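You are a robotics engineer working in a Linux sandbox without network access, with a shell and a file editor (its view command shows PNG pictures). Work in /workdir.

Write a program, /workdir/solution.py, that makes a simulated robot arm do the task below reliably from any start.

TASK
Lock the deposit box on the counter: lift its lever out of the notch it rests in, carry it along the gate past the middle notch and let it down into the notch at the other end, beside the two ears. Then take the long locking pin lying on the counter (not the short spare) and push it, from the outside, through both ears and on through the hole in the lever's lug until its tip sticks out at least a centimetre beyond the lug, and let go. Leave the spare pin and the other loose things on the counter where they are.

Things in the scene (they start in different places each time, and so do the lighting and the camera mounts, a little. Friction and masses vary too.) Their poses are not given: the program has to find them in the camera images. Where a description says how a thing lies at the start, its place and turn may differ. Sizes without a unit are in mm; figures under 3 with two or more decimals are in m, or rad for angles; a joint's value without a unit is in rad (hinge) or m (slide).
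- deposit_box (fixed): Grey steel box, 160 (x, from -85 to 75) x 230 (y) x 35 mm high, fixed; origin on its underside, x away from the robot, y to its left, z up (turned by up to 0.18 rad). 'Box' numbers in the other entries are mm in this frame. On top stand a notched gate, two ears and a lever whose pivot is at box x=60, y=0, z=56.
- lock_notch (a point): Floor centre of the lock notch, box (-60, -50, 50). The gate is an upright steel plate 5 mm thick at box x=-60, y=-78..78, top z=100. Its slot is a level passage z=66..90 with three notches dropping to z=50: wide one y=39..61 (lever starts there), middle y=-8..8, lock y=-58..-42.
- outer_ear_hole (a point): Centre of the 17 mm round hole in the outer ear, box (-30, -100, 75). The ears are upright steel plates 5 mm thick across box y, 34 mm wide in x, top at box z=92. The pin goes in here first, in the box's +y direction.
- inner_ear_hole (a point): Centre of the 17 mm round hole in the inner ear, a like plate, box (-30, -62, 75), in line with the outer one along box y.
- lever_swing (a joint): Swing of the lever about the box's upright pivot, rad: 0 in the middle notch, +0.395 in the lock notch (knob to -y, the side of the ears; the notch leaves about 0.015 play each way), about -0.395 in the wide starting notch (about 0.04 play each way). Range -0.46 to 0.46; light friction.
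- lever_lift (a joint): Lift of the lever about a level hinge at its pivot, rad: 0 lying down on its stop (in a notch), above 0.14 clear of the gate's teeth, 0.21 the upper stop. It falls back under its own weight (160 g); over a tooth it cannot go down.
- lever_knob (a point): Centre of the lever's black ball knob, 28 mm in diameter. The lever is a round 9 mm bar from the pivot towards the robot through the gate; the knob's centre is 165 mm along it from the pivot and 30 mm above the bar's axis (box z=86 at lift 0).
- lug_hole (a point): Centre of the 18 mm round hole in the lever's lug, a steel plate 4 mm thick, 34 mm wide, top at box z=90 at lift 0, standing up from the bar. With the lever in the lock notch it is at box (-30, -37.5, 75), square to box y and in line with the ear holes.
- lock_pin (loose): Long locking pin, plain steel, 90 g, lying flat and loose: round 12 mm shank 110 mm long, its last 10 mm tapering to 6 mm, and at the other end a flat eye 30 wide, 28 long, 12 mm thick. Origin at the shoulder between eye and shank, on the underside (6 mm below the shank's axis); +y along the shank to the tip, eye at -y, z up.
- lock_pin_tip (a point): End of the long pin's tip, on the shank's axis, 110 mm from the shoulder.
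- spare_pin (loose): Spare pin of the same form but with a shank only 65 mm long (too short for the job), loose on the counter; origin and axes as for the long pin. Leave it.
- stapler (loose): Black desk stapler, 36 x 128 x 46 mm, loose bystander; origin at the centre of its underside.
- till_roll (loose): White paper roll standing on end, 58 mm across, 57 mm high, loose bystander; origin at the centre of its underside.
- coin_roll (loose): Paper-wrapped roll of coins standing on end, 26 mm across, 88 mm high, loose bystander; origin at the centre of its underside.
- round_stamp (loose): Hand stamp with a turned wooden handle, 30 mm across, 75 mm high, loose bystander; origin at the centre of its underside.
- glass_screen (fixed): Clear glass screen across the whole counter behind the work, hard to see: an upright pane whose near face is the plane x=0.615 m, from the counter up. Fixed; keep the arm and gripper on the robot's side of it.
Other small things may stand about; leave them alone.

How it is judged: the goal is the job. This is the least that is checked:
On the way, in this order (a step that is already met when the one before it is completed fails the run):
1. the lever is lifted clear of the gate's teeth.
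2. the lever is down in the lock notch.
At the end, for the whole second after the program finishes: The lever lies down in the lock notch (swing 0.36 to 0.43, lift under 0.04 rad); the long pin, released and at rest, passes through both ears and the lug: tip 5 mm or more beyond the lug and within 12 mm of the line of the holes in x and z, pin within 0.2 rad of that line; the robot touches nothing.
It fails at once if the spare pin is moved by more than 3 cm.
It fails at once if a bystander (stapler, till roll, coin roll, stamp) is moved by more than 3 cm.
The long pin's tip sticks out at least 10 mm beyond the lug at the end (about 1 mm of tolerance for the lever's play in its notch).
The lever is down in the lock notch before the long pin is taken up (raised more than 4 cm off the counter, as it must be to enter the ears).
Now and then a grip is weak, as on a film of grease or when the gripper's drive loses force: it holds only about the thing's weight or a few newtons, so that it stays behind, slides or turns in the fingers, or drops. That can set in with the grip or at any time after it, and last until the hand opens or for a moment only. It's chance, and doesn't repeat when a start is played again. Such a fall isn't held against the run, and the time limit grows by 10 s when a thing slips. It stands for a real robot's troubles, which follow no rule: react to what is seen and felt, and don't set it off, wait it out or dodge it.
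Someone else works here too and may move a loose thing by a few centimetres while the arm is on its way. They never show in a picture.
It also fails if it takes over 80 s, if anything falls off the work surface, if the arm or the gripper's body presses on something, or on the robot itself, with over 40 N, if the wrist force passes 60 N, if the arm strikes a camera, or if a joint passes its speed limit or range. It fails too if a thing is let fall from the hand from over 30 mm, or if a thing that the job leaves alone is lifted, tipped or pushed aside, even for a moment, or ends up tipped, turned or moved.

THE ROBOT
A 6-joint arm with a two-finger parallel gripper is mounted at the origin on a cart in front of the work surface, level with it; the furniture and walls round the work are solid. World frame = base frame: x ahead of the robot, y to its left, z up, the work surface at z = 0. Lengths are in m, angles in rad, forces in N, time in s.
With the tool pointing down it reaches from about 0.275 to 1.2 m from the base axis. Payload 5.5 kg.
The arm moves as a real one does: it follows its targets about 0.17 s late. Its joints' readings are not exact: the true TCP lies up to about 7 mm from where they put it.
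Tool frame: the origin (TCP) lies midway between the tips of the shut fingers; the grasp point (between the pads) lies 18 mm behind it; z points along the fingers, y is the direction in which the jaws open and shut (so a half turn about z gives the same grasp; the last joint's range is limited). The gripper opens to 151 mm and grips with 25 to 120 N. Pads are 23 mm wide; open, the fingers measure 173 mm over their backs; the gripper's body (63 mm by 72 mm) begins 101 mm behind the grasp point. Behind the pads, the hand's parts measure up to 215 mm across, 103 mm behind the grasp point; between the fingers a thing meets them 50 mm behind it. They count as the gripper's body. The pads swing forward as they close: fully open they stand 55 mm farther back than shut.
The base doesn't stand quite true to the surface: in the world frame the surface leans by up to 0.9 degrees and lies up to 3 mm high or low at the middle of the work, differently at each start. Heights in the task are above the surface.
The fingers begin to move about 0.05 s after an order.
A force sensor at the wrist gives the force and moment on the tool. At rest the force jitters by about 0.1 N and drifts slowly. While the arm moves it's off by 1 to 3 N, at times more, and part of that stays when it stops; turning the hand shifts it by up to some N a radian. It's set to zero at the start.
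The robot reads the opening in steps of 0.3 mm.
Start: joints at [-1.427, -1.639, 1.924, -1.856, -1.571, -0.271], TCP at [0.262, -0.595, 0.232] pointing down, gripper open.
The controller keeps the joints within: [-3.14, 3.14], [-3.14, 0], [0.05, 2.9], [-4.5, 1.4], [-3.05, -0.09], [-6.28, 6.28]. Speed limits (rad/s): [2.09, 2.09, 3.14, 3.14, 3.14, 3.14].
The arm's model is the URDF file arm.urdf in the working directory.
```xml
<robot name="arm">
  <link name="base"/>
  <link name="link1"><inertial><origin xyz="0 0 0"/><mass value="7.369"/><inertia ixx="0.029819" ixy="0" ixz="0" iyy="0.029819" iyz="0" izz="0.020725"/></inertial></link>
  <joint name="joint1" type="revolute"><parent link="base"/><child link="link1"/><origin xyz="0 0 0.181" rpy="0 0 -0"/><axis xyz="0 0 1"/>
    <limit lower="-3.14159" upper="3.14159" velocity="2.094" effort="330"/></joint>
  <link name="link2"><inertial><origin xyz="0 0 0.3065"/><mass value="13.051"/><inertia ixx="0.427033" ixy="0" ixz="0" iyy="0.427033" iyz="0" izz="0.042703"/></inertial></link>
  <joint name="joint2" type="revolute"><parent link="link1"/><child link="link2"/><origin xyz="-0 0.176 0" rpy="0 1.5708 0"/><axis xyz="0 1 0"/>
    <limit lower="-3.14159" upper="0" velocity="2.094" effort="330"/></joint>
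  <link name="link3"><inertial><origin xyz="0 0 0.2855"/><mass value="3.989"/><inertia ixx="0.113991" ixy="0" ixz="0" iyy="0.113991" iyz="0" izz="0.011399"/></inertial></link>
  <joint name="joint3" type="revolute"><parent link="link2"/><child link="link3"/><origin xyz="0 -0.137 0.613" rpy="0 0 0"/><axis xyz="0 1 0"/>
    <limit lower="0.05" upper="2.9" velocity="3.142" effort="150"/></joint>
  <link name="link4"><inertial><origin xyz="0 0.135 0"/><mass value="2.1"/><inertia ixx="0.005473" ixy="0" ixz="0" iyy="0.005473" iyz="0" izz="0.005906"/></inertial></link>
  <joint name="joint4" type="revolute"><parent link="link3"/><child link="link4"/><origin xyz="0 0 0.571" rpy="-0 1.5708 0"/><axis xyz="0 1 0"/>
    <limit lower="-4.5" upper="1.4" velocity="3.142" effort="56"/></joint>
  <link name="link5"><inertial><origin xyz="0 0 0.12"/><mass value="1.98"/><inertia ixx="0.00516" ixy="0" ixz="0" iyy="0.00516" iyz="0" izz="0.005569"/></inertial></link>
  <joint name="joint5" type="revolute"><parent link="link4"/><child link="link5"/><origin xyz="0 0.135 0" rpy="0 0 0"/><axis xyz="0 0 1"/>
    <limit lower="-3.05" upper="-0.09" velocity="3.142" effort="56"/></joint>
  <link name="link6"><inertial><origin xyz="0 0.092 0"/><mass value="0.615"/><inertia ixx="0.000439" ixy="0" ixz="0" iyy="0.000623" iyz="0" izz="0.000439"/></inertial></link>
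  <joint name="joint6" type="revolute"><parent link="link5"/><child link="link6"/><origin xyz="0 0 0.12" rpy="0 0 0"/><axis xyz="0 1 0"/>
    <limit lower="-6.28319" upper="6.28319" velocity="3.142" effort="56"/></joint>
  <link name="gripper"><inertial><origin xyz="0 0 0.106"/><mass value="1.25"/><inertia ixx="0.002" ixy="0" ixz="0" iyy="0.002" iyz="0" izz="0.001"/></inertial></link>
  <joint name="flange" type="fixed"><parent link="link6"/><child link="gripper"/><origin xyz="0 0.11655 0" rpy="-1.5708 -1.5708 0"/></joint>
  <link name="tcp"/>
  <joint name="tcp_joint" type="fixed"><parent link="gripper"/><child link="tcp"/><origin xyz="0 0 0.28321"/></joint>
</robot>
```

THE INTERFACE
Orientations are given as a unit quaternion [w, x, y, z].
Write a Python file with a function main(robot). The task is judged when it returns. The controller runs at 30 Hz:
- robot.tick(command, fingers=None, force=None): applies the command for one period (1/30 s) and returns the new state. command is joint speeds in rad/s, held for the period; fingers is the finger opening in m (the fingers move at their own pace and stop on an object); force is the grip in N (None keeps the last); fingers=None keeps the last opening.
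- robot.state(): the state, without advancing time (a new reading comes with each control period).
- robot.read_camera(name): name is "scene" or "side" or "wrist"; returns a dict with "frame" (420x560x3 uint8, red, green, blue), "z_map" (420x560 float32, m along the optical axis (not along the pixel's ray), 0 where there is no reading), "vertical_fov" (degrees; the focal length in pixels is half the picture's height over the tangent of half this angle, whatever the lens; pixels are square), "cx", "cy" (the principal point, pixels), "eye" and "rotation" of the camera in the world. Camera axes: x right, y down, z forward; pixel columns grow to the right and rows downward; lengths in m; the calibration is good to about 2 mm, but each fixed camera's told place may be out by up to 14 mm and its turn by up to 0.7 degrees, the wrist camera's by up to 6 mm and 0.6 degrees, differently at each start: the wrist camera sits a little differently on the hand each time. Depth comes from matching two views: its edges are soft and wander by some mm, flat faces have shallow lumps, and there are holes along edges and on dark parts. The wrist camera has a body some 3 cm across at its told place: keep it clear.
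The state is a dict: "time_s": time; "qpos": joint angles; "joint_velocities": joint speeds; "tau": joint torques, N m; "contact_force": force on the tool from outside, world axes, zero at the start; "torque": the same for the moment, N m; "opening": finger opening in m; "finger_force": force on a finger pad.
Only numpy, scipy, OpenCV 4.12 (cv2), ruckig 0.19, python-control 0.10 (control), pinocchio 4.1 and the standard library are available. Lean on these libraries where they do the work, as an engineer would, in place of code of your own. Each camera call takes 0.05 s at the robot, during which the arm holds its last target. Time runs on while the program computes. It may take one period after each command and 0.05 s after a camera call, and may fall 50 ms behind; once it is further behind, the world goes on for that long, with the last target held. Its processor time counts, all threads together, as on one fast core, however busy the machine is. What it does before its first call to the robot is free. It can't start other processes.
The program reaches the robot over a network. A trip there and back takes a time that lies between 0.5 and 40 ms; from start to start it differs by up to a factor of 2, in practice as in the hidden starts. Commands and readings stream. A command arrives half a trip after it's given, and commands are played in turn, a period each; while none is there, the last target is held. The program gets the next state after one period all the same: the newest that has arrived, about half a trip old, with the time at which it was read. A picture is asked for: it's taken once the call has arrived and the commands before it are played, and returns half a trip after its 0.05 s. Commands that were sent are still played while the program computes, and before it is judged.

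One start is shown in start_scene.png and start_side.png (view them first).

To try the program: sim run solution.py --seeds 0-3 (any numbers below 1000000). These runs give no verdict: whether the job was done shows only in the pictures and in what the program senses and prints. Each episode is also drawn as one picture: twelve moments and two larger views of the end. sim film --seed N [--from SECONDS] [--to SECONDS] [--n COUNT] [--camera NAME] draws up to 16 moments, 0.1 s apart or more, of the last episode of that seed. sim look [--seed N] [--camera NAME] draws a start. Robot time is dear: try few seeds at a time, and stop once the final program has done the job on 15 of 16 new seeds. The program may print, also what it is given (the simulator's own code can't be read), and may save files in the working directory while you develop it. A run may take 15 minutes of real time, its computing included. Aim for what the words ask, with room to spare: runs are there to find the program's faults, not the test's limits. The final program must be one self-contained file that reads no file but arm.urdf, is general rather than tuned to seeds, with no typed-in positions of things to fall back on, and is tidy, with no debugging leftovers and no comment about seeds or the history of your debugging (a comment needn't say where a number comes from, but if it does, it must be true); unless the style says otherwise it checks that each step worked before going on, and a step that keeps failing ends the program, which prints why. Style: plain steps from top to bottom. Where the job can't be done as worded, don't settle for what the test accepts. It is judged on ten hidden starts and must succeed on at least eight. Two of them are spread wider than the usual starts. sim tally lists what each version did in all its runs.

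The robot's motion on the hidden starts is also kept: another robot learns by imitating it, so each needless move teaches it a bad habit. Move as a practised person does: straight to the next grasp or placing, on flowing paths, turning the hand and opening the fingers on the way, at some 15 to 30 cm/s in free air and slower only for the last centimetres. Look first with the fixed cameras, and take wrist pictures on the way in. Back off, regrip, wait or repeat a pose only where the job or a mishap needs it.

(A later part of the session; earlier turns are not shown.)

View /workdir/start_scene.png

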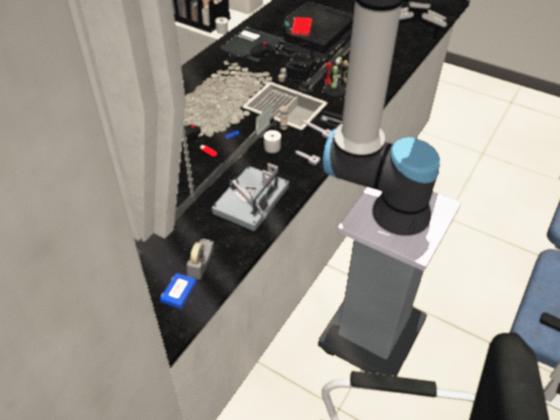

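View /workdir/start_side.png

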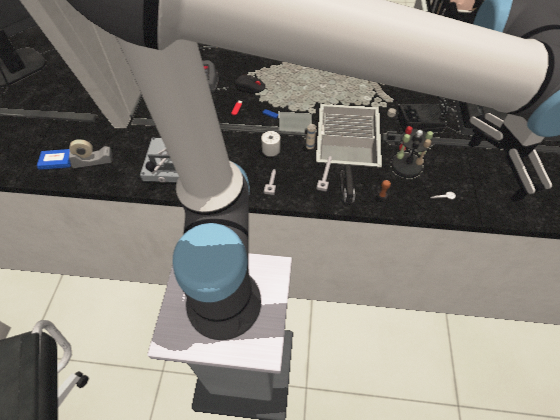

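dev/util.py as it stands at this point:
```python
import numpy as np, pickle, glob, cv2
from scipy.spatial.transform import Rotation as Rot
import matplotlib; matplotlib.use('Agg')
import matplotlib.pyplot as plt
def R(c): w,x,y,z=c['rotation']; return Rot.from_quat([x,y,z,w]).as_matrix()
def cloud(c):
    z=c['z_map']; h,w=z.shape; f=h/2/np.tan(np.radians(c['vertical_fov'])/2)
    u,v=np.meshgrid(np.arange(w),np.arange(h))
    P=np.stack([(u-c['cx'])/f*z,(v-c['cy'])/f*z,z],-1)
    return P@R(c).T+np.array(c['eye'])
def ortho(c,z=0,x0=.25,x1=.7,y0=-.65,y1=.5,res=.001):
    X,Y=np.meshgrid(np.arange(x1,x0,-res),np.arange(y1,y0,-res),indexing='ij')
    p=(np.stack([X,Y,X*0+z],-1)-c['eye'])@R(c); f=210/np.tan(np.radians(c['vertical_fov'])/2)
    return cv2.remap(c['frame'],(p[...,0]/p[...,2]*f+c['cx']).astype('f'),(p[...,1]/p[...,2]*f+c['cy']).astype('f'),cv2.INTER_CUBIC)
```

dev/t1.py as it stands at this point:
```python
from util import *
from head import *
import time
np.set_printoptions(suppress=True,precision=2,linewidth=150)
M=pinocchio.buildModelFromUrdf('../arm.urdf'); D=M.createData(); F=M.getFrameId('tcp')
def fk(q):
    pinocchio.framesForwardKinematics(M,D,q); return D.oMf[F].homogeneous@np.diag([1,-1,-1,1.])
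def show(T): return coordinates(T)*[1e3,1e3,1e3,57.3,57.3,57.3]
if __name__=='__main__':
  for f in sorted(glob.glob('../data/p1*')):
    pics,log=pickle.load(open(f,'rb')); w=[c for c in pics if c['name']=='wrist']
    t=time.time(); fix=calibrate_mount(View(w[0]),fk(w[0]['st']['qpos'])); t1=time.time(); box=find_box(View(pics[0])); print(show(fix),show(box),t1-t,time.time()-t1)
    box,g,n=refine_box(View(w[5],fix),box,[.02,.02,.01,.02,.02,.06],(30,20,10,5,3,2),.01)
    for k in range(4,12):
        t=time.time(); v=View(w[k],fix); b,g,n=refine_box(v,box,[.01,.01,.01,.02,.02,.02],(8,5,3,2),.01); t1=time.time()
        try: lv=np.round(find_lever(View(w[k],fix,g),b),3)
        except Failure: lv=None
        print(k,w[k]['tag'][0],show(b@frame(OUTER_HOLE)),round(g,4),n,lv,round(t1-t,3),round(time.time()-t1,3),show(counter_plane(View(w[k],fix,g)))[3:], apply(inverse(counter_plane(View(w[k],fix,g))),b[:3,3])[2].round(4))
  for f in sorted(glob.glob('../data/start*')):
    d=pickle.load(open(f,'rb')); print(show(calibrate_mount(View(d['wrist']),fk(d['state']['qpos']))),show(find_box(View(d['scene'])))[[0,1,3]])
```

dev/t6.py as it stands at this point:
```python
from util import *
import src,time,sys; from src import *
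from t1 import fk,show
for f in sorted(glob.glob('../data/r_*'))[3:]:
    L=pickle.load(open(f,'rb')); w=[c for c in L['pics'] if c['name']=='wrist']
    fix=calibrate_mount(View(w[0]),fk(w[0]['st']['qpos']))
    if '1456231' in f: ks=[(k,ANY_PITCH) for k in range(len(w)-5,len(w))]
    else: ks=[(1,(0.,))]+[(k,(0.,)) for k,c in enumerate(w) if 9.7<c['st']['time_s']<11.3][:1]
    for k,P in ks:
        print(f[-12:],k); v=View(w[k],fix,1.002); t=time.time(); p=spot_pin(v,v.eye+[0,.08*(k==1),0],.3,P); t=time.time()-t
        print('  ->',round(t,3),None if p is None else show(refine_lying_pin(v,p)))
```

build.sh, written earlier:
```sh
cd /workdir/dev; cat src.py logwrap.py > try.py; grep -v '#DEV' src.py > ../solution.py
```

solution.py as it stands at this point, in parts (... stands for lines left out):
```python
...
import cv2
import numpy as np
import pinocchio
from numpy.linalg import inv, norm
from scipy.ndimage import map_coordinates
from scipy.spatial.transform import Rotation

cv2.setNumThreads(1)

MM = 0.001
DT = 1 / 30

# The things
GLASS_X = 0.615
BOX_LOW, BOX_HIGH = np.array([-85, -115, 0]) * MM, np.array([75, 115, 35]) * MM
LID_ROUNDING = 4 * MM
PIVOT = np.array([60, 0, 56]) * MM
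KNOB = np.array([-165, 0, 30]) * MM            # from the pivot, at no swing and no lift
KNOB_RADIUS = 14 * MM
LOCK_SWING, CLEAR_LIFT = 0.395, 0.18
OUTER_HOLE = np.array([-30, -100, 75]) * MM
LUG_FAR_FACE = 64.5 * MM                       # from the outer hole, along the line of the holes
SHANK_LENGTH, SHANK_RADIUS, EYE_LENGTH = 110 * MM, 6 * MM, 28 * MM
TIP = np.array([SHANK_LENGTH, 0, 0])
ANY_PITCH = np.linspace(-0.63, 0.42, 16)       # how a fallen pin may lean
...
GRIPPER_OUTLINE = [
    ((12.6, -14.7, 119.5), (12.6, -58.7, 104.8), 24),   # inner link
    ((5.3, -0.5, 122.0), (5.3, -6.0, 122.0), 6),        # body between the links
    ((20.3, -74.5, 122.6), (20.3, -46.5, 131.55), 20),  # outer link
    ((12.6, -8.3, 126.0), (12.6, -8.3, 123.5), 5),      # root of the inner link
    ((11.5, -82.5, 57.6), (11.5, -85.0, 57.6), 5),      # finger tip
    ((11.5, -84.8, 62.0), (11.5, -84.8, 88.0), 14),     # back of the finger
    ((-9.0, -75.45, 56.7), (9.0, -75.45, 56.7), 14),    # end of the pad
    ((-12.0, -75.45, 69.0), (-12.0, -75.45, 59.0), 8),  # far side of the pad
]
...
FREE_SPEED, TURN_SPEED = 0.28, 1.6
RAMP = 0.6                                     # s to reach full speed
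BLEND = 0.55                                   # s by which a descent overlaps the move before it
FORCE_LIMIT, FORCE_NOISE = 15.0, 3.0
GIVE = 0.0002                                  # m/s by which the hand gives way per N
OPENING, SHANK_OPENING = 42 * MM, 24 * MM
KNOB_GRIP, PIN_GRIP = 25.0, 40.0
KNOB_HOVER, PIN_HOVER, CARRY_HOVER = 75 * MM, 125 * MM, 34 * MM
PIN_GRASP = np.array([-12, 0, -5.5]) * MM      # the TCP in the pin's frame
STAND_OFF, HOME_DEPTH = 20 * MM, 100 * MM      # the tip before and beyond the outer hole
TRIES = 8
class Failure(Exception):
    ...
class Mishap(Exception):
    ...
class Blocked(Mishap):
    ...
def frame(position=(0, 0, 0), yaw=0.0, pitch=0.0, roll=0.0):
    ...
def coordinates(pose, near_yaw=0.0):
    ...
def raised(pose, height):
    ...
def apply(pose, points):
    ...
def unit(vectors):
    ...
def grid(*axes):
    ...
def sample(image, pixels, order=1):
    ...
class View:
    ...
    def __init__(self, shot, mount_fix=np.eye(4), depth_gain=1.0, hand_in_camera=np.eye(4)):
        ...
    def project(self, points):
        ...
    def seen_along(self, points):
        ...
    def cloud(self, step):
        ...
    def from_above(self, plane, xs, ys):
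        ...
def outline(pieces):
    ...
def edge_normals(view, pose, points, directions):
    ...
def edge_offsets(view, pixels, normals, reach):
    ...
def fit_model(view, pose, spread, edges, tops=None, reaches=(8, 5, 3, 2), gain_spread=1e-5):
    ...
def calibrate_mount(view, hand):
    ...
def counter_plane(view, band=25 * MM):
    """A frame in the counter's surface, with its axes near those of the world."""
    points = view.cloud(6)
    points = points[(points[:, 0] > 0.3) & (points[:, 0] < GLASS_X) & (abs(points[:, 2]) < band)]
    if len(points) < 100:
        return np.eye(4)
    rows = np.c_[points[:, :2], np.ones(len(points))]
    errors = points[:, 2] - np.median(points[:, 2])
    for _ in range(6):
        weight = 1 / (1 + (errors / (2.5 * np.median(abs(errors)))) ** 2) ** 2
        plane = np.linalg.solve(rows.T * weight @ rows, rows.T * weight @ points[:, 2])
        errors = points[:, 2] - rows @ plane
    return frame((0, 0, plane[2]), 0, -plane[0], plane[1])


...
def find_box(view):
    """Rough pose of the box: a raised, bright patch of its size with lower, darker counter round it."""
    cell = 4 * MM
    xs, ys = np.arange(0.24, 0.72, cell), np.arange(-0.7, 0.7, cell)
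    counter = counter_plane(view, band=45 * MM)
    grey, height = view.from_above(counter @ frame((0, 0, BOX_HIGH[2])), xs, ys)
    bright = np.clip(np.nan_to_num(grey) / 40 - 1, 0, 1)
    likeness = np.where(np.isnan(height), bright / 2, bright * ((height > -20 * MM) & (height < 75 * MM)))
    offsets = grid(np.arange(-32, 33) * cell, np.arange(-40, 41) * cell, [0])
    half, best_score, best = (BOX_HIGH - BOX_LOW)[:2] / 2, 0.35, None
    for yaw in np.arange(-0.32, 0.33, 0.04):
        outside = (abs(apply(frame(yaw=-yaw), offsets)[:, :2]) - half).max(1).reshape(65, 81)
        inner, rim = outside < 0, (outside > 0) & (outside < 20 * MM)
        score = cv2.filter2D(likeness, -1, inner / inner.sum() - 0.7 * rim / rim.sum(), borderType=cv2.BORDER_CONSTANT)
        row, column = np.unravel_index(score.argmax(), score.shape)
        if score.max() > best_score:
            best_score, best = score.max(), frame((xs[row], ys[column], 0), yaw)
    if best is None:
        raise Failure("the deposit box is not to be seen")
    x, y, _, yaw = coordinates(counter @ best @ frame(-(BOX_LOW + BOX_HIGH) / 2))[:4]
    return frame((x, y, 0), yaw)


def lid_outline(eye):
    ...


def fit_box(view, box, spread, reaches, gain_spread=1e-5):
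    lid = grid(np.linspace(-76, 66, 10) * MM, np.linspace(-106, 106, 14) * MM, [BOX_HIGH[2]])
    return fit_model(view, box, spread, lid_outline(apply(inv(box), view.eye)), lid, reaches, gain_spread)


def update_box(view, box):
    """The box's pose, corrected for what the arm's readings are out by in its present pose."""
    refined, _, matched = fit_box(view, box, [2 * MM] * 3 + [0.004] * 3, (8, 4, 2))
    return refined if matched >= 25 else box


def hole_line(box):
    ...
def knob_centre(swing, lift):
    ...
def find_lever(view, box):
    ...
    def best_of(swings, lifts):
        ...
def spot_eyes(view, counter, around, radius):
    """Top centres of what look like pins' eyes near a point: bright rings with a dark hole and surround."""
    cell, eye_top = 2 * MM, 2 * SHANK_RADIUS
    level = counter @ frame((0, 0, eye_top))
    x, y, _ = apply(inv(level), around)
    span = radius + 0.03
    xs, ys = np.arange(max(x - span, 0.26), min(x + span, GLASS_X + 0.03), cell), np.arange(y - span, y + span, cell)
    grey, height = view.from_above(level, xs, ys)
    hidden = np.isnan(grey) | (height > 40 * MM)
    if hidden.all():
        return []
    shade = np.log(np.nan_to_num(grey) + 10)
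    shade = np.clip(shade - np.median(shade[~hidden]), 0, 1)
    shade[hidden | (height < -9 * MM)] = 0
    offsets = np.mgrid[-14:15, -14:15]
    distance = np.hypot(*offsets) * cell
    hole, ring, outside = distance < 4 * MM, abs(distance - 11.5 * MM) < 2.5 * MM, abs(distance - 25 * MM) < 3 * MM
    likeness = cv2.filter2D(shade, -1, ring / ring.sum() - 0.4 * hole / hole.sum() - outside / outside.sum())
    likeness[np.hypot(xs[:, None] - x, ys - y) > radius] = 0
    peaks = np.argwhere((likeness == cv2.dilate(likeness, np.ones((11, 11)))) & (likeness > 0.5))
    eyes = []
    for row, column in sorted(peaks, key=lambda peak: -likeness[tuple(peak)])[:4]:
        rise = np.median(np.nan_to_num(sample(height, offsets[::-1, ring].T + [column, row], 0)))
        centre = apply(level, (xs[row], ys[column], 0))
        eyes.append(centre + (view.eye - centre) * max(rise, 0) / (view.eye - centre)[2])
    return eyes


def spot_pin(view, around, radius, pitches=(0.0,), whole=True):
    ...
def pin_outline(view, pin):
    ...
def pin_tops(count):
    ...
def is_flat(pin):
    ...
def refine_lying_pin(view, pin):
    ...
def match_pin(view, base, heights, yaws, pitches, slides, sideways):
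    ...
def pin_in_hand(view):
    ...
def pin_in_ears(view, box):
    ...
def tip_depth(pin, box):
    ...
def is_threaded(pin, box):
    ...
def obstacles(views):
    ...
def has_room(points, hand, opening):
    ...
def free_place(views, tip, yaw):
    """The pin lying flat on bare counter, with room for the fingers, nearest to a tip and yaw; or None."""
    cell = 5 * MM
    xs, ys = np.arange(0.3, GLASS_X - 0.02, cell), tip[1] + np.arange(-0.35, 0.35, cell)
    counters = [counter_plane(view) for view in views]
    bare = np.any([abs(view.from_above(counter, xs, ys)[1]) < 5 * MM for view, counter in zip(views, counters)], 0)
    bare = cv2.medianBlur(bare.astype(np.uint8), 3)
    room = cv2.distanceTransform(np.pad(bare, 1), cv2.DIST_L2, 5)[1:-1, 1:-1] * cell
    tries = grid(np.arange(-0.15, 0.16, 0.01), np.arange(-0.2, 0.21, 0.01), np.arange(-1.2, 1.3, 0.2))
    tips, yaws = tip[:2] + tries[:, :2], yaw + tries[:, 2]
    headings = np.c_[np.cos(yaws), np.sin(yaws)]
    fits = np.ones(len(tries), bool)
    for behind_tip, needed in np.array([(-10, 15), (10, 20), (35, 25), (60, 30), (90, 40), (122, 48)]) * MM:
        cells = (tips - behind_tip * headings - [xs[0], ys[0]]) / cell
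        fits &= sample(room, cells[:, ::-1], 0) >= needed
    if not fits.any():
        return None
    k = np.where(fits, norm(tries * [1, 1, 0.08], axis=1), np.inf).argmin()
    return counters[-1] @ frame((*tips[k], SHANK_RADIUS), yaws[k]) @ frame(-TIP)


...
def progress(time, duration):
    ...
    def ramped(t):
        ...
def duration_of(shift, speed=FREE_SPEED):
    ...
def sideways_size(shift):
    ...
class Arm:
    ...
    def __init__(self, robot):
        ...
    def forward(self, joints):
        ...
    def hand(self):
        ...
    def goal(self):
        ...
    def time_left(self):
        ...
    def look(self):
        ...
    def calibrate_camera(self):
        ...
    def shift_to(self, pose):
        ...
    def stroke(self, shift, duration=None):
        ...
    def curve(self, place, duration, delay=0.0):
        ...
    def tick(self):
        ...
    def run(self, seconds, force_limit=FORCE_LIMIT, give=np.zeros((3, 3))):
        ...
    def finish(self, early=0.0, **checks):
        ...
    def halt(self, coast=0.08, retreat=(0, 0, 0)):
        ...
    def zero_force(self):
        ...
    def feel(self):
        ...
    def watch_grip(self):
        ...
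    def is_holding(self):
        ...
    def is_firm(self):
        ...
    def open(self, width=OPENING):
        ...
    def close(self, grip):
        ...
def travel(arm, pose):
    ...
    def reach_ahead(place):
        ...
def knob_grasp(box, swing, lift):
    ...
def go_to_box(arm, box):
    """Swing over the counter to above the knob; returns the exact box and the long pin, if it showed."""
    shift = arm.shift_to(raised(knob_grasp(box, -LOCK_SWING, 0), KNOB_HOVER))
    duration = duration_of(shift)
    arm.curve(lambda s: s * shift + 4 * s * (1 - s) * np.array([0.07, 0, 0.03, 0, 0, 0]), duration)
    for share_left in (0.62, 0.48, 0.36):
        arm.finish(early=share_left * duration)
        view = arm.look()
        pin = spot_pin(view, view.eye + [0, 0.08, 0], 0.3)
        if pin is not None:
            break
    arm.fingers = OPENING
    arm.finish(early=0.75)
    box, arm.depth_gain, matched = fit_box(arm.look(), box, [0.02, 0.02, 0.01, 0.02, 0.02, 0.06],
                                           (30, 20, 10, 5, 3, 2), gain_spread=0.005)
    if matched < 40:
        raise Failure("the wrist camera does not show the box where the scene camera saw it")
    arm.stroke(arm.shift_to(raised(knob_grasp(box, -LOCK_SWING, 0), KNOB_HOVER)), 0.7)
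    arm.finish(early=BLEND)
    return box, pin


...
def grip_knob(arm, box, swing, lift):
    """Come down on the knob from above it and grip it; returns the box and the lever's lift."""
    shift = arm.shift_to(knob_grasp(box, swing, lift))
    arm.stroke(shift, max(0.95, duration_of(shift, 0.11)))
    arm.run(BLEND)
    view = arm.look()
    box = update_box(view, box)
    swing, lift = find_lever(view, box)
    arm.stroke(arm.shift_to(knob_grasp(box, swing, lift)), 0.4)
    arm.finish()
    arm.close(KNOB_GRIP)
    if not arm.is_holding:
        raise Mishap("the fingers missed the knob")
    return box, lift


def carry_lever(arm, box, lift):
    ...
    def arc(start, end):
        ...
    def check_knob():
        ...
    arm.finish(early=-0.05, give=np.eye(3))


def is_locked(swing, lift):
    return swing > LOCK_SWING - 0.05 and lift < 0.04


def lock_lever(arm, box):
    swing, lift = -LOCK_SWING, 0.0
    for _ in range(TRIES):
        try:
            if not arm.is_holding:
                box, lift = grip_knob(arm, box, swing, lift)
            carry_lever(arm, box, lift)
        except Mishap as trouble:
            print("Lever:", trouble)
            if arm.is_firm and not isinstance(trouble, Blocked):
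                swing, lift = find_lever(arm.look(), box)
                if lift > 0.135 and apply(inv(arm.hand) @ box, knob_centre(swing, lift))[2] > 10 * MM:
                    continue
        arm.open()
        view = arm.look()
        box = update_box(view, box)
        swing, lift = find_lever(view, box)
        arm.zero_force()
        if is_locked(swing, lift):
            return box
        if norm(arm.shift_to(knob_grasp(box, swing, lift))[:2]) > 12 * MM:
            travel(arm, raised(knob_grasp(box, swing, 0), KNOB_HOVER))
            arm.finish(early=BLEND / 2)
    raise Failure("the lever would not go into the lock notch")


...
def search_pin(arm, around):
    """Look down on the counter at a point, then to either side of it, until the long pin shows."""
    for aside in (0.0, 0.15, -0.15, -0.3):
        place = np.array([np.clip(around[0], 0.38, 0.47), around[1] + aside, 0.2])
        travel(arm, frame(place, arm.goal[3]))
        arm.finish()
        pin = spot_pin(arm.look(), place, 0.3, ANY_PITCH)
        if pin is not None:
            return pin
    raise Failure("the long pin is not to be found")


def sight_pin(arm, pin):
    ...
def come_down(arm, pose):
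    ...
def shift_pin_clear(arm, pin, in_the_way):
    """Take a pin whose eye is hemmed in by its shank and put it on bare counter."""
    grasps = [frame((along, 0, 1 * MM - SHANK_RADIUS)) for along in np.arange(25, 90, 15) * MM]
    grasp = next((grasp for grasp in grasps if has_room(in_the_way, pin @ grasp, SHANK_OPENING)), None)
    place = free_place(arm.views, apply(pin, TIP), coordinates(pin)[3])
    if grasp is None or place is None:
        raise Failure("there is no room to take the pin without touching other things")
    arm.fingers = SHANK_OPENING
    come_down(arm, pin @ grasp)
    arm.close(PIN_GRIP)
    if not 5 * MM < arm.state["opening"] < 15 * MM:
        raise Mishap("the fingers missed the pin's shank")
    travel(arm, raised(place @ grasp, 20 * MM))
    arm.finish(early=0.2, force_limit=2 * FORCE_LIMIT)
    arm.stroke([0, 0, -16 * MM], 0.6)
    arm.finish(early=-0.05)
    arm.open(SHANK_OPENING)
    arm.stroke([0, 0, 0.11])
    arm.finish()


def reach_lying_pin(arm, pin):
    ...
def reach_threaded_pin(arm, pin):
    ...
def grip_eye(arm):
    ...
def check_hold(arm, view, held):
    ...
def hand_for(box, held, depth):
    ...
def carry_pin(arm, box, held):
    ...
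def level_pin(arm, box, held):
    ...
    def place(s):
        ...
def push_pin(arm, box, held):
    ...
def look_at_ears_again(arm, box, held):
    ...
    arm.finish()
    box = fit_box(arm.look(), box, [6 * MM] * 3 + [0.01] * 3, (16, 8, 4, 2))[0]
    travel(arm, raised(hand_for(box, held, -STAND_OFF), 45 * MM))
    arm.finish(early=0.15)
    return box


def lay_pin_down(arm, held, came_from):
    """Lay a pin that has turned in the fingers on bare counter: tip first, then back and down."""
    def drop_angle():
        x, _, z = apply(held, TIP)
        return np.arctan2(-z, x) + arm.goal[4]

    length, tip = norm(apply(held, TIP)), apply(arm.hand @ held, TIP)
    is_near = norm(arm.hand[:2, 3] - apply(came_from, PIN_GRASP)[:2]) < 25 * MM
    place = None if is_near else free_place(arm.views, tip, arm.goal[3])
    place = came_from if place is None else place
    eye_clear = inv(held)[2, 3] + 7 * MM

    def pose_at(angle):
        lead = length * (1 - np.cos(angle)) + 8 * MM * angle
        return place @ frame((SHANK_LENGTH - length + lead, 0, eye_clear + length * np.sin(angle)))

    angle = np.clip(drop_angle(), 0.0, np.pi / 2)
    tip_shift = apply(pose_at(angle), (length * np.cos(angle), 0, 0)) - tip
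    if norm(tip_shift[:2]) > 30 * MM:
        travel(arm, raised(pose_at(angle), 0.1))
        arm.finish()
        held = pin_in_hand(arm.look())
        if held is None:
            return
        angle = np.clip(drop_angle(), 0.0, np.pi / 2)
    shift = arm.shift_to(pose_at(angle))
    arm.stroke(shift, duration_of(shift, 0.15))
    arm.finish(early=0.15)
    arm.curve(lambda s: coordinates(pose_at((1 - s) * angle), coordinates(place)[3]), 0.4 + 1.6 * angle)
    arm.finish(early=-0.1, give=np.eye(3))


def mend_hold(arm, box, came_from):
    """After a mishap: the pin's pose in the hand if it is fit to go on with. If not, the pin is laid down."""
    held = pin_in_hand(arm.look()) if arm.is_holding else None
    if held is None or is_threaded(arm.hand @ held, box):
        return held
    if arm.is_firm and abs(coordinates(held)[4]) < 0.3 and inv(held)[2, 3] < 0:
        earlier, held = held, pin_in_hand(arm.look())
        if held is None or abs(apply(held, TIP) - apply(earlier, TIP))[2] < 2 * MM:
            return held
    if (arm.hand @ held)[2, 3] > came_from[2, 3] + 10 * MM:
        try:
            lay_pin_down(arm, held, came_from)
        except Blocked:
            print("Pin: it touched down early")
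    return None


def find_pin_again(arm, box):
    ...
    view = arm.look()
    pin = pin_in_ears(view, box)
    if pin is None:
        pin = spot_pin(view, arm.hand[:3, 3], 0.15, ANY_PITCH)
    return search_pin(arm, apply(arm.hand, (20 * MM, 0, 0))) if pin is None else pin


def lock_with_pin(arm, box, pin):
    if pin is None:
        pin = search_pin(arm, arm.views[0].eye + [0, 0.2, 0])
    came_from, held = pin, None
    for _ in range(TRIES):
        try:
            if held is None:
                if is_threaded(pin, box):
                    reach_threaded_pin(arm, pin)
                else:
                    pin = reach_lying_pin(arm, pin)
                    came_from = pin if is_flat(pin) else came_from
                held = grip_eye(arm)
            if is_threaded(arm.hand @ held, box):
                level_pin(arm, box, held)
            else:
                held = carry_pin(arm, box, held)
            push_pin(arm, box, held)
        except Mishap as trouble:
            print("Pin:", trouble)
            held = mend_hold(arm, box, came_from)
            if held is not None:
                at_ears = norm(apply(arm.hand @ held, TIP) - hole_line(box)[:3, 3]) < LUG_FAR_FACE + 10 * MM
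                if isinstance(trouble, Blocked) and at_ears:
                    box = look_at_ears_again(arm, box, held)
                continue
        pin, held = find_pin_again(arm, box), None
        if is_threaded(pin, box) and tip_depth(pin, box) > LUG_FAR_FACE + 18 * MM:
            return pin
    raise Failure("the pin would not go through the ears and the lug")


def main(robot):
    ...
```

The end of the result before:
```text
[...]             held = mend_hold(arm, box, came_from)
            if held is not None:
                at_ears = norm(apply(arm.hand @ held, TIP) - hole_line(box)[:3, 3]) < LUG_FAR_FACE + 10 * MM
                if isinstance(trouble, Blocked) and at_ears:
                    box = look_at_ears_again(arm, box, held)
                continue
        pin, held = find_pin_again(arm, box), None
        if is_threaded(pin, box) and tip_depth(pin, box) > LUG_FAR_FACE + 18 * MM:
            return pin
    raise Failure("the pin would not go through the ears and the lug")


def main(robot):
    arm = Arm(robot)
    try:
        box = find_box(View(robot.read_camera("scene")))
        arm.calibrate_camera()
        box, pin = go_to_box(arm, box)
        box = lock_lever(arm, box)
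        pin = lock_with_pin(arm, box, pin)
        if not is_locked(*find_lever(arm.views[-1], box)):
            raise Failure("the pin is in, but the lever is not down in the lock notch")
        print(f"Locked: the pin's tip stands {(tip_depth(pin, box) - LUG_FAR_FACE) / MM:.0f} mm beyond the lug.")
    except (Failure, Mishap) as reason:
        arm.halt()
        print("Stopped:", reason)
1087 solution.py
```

```bash
cd /workdir/dev; cat > t8.py <<'E'
from util import *
import src,time,sys; from src import *
from t1 import fk,show
src.print=lambda *a:None
rng=np.random.default_rng(0); R_=[(30,20,10,5,3,2),(55,40,25,12,6,3,2),(70,50,30,15,8,4,2)]; bad=np.zeros(3); n=0; seen=set()
for f in sorted(glob.glob('../data/r_*'))[3:]:
    L=pickle.load(open(f,'rb')); w=[c for c in L['pics'] if c['name']=='wrist']
    fix=calibrate_mount(View(w[0]),fk(w[0]['st']['qpos'])); b0=find_box(View(L['pics'][0])); key=tuple(np.round(b0[:2,3],2))
    if key in seen: continue
    seen.add(key)
    c=[c for c in w if c['st']['time_s']>3.2][0]; v=View(c,fix); S=[0.02, 0.02, 0.01, 0.02, 0.02, 0.06]
    b=fit_box(v,b0,S,R_[0],.005)[0]; print(show(inv(b)@b0),end=' '); e=np.zeros(3)
    for a in np.arange(0,6.28,.4):
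        x,y,_,yaw=coordinates(b)[:4]; p=frame((x+.042*np.cos(a),y+.042*np.sin(a),0),yaw+rng.choice([-.07,.07])); n+=1
        for i,r in enumerate(R_):
            t=time.time(); q,g,m=fit_box(v,p,S,r,.005); t=time.time()-t; e[i]+=norm(q[:3,3]-b[:3,3])>.003
    bad+=e; print(e,round(t,3))
print(bad,n)
E
OMP_NUM_THREADS=1 python3 t8.py
```

```text
[-2.51 20.14 -2.42  0.77  1.1   0.16] [12.  0.  0.] 0.012
[-14.25  26.08  -7.47   1.62   0.44  -0.34] [11.  0.  0.] 0.011
[ 5.11 20.47 -4.13  0.12 -0.65  0.19] [13.  0.  0.] 0.009
[-20.58  20.24  -6.44   1.94  -0.16   0.37] [12.  0.  1.] 0.01
[ 3.56 11.45 -5.99  2.35  0.33 -0.3 ] [11.  0.  0.] 0.01
[ 8.69 23.44 -7.48  0.46 -0.19  0.32] [12.  0.  0.] 0.012
[-28.49  15.51  -8.59  -1.03   0.5   -0.47] [13.  1.  1.] 0.009
[ 6.09  6.06 -2.83  1.07  0.18  0.36] [12.  5.  5.] 0.009
[-8.96 27.54 -0.9  -1.05 -0.27  0.77] [12.  0.  0.] 0.01
[-13.52  23.63  -7.55   0.55  -0.17   0.18] [11.  0.  0.] 0.01
[119.   6.   7.] 160
```

```bash
cd /workdir/dev; python3 - <<'E'
s=open('src.py').read()
def rep(a,b):
    global s
    assert s.count(a)==1,(s.count(a),a); s=s.replace(a,b)
rep("view.from_above(counter @ frame((0, 0, BOX_HIGH[2])), xs, ys)","view.from_above(counter @ frame((0, 0, BOX_HIGH[2] / 2)), xs, ys)")
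rep("(height > -20 * MM) & (height < 75 * MM)","(height > -5 * MM) & (height < 90 * MM)")
rep('''def update_box(view, box):''','''def measure_box(view, rough):
    """The box's exact pose from a wrist view, and the factor by which that camera's depth must be scaled."""
    spread = [0.03, 0.03, 0.01, 0.02, 0.02, 0.06]
    starts = np.array([(0, 0, 0), (25, 0, 0), (-25, 0, 0), (0, 25, 0), (0, -25, 0)]) * MM
    fits = [fit_box(view, rough @ frame(start), spread, (45, 20, 8, 4)) for start in starts]
    box, gain, matched = fit_box(view, max(fits, key=lambda fit: fit[2])[0], spread, (5, 3, 2), gain_spread=0.005)
    print('box', sh(hole_line(box)), round(gain, 4), matched)  #DEV
    if matched < 40:
        raise Failure("the wrist camera does not show the box where the scene camera saw it")
    return box, gain


def update_box(view, box):''')
i=s.index("    box, arm.depth_gain, matched = fit_box"); j=s.index("    arm.stroke(arm.shift_to(raised(knob_grasp(box, -LOCK_SWING, 0), KNOB_HOVER)), 0.7)")
s=s[:i]+"    box, arm.depth_gain = measure_box(arm.look(), box)\n"+s[j:]
rep("GLASS_X = 0.615\n","COUNTER_EDGE_X, GLASS_X = 0.3, 0.615           # the strip of counter that the work lies on\n")
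rep("(points[:, 0] > 0.3)","(points[:, 0] > COUNTER_EDGE_X)")
rep("np.arange(0.24, 0.72, cell)","np.arange(COUNTER_EDGE_X - 0.06, GLASS_X + 0.1, cell)")
rep("    xs, ys = np.arange(max(x - span, 0.26), min(x + span, GLASS_X + 0.03), cell), np.arange(y - span, y + span, cell)","    xs, ys = np.arange(COUNTER_EDGE_X - 0.03, GLASS_X + 0.03, cell), np.arange(y - span, y + span, cell)")
rep("np.arange(0.3, GLASS_X - 0.02, cell)","np.arange(COUNTER_EDGE_X, GLASS_X - 0.02, cell)")
rep("np.clip(around[0], 0.38, 0.47)","np.clip(around[0], COUNTER_EDGE_X + 0.08, GLASS_X - 0.145)")
rep("0.28, 1.6","0.28, 1.8")
rep('''        held = pin_in_hand(arm.look())
        if held is None:
            return
        angle''','''        if not arm.is_holding:
            return
        held = pin_or_hanging(arm)
        angle''')
rep('''def lay_pin_down(''','''def pin_or_hanging(arm):
    """The held pin's pose in the hand. One that is felt but not seen is taken to hang straight down."""
    held = pin_in_hand(arm.look())
    return frame((0, 0, PIN_GRASP[0]), 0, np.pi / 2) if held is None else held


def lay_pin_down(''')
rep('''    held = pin_in_hand(arm.look()) if arm.is_holding else None
    if held is None or is_threaded(arm.hand @ held, box):
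        return held
''','''    if not arm.is_holding:
        return None
    held = pin_or_hanging(arm)
    if is_threaded(arm.hand @ held, box):
        return held
''')
rep('''        earlier, held = held, pin_in_hand(arm.look())
        if held is None or abs(''','''        earlier, held = held, pin_or_hanging(arm)
        if abs(''')
rep("    if (arm.hand @ held)[2, 3] > came_from[2, 3] + 10 * MM:","    if arm.is_holding and (arm.hand @ held)[2, 3] > came_from[2, 3] + 10 * MM:")
rep('''def lock_lever(arm, box):
''','''def lock_lever(arm, box):
    """Bring the lever into the lock notch and see that it lies there; returns the box as last measured."""
''')
rep('''def lock_with_pin(arm, box, pin):
''','''def lock_with_pin(arm, box, pin):
    """Take the long pin, push it home, let go and see that it is in; returns its pose."""
''')
rep('''Take a pin whose eye is hemmed in by its shank and put it on bare counter.''','''When things stand too near the eye: take the pin by its shank and put it on bare counter.''')
open('src.py','w').write(s)
s=open('t8.py').read()
s=s.replace("b=fit_box(v,b0,S,R_[0],.005)[0]","b=measure_box(v,b0)[0]").replace("for i,r in enumerate(R_):","for i in (0,):").replace("q,g,m=fit_box(v,p,S,r,.005)","q,g=measure_box(v,p)")
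open('t8.py','w').write(s)
E
sh build.sh; OMP_NUM_THREADS=1 python3 t8.py; OMP_NUM_THREADS=1 python3 t6.py | grep -- '->' | head -40
```

```text
[ 5.15  7.93 -2.61  0.78  1.16  0.16] [0. 0. 0.] 0.024
[-4.63 16.16 -8.36  1.6   0.57 -0.56] [0. 0. 0.] 0.025
[11.75 11.31 -4.08  0.12 -0.65  0.18] [0. 0. 0.] 0.028
[-10.84   9.62  -6.48   1.94  -0.15   0.37] [0. 0. 0.] 0.028
[12.5  -0.03 -5.99  0.06  0.33 -0.34] [1. 0. 0.] 0.027
[17.07 15.64 -7.51 -1.83 -0.18  0.34] [0. 0. 0.] 0.029
[-19.34   4.34  -8.49  -1.01   0.58  -0.48] [0. 0. 0.] 0.023
[12.83 -6.68 -2.93  1.07  0.16  0.35] [0. 0. 0.] 0.023
[-4.56 16.73 -7.55  0.55 -0.15  0.2 ] [0. 0. 0.] 0.026
[1. 0. 0.] 144
  -> 0.013 None
  -> 0.01 [441.54  -1.14   7.96  -6.6   -1.21  -0.09]
  -> 0.015 [ 413.2  -245.32    6.95   -9.02   -0.2    -0.03]
  -> 0.013 [ 430.37 -256.29    8.17   -9.95   -0.3    -0.03]
  -> 0.013 [ 499.78 -117.68    6.08 -152.07   -0.97    0.11]
  -> 0.013 [ 504.4  -119.34    9.27 -151.89   -0.5     0.42]
  -> 0.011 None
  -> 0.01 [ 540.58   48.44   14.58 -127.81   -0.35    0.29]
  -> 0.013 [ 372.23 -234.16    6.33   41.1    -0.11    0.07]
  -> 0.011 [ 372.59 -236.07    7.44   41.25   -0.06    0.02]
  -> 0.014 [ 396.83 -271.32   13.21    6.93    0.67   -0.33]
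  -> 0.014 [ 397.34 -272.61   14.12    6.95    0.67   -0.44]
  -> 0.014 [ 396.83 -271.32   13.21    6.93    0.67   -0.33]
  -> 0.013 [ 397.41 -272.6    14.13    6.96    0.71   -0.45]
  -> 0.013 [ 372.23 -234.16    6.33   41.1    -0.11    0.07]
  -> 0.013 [ 372.58 -236.01    7.45   41.18   -0.09    0.02]
  -> 0.015 [ 407.4  -258.89    7.51   11.66   -0.39    0.02]
  -> 0.012 [ 407.73 -260.2     8.68   11.62   -0.42   -0.05]
  -> 0.012 [471.44 -60.29   9.89 -72.9   -0.56  -0.5 ]
  -> 0.011 [483.37 -47.15  12.33 -73.19  -0.53  -0.14]
  -> 0.013 [ 406.32 -248.81   11.94  -19.13    0.26   -1.06]
  -> 0.012 None
  -> 0.012 None
  -> 0.013 [496.14  -3.58  11.97 -52.02  -0.03  -0.36]
  -> 0.013 [ 407.4  -258.89    7.51   11.66   -0.39    0.02]
  -> 0.011 [ 407.73 -260.2     8.68   11.62   -0.42   -0.05]
  -> 0.046 [476.66 -19.99  17.42  90.63 -16.48  -0.43]
  -> 0.046 [476.67 -20.29  17.64  90.56 -16.04  -0.43]
  -> 0.04 None
  -> 0.011 None
  -> 0.011 None
  -> 0.011 [ 406.32 -248.81   11.94  -19.13    0.26   -1.06]
  -> 0.008 None
  -> 0.011 [ 396.83 -271.32   13.21    6.93    0.67   -0.33]
  -> 0.011 [ 397.31 -272.69   14.14    7.01    0.69   -0.45]
  -> 0.013 [ 407.4  -258.89    7.51   11.66   -0.39    0.02]
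  -> 0.012 [ 407.73 -260.2     8.68   11.62   -0.42   -0.05]
  -> 0.012 [471.44 -60.29   9.89 -72.9   -0.56  -0.5 ]
  -> 0.008 None
  -> 0.012 [ 372.23 -234.16    6.33   41.1    -0.11    0.07]
```

```bash
cd /workdir; sim run solution.py --seeds 100-107
```

```text
seed 100: ran (20.59 s)
  peaks (forces smoothed over 0.04 s; joint_speed as a share of its limit): {'wrist_N': 13.64, 'joint_speed': 0.51}
  printed:
    Locked: the pin's tip stands 33 mm beyond the lug.
seed 101: ran (18.61 s)
  peaks (forces smoothed over 0.04 s; joint_speed as a share of its limit): {'wrist_N': 14.49, 'joint_speed': 0.37}
  printed:
    Locked: the pin's tip stands 34 mm beyond the lug.
seed 102: ran (19.88 s)
  peaks (forces smoothed over 0.04 s; joint_speed as a share of its limit): {'wrist_N': 13.03, 'joint_speed': 0.38}; upsets: ['lock_pin was moved 26 mm at 1.6 s']
  printed:
    Locked: the pin's tip stands 33 mm beyond the lug.
seed 103: ran (19.53 s)
  peaks (forces smoothed over 0.04 s; joint_speed as a share of its limit): {'wrist_N': 13.06, 'joint_speed': 0.34}; upsets: ['lock_pin was moved 18 mm at 1.5 s']
  printed:
    Locked: the pin's tip stands 34 mm beyond the lug.
seed 104: ran (25.41 s)
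  peaks (forces smoothed over 0.04 s; joint_speed as a share of its limit): {'wrist_N': 15.02, 'joint_speed': 0.53}
  printed:
    Pin: it had to be shifted to make room for the fingers
    Locked: the pin's tip stands 32 mm beyond the lug.
seed 105: ran (18.73 s)
  peaks (forces smoothed over 0.04 s; joint_speed as a share of its limit): {'wrist_N': 13.62, 'joint_speed': 0.55}; upsets: ['lock_pin was moved 29 mm at 9.6 s']
  printed:
    Locked: the pin's tip stands 33 mm beyond the lug.
seed 106: ran (19.57 s)
  peaks (forces smoothed over 0.04 s; joint_speed as a share of its limit): {'wrist_N': 14.11, 'joint_speed': 0.38}
  printed:
    Locked: the pin's tip stands 34 mm beyond the lug.
seed 107: ran (19.99 s)
  peaks (forces smoothed over 0.04 s; joint_speed as a share of its limit): {'wrist_N': 13.03, 'joint_speed': 0.61}
  printed:
    Locked: the pin's tip stands 34 mm beyond the lug.
seed 100 drawn, picture: /workdir/pics/film_70_100.png
seed 101 drawn, picture: /workdir/pics/film_70_101.png
seed 102 drawn, picture: /workdir/pics/film_70_102.png
seed 103 drawn, picture: /workdir/pics/film_70_103.png
seed 104 drawn, picture: /workdir/pics/film_70_104.png
seed 105 drawn, picture: /workdir/pics/film_70_105.png
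seed 106 drawn, picture: /workdir/pics/film_70_106.png
seed 107 drawn, picture: /workdir/pics/film_70_107.png
8 run
```

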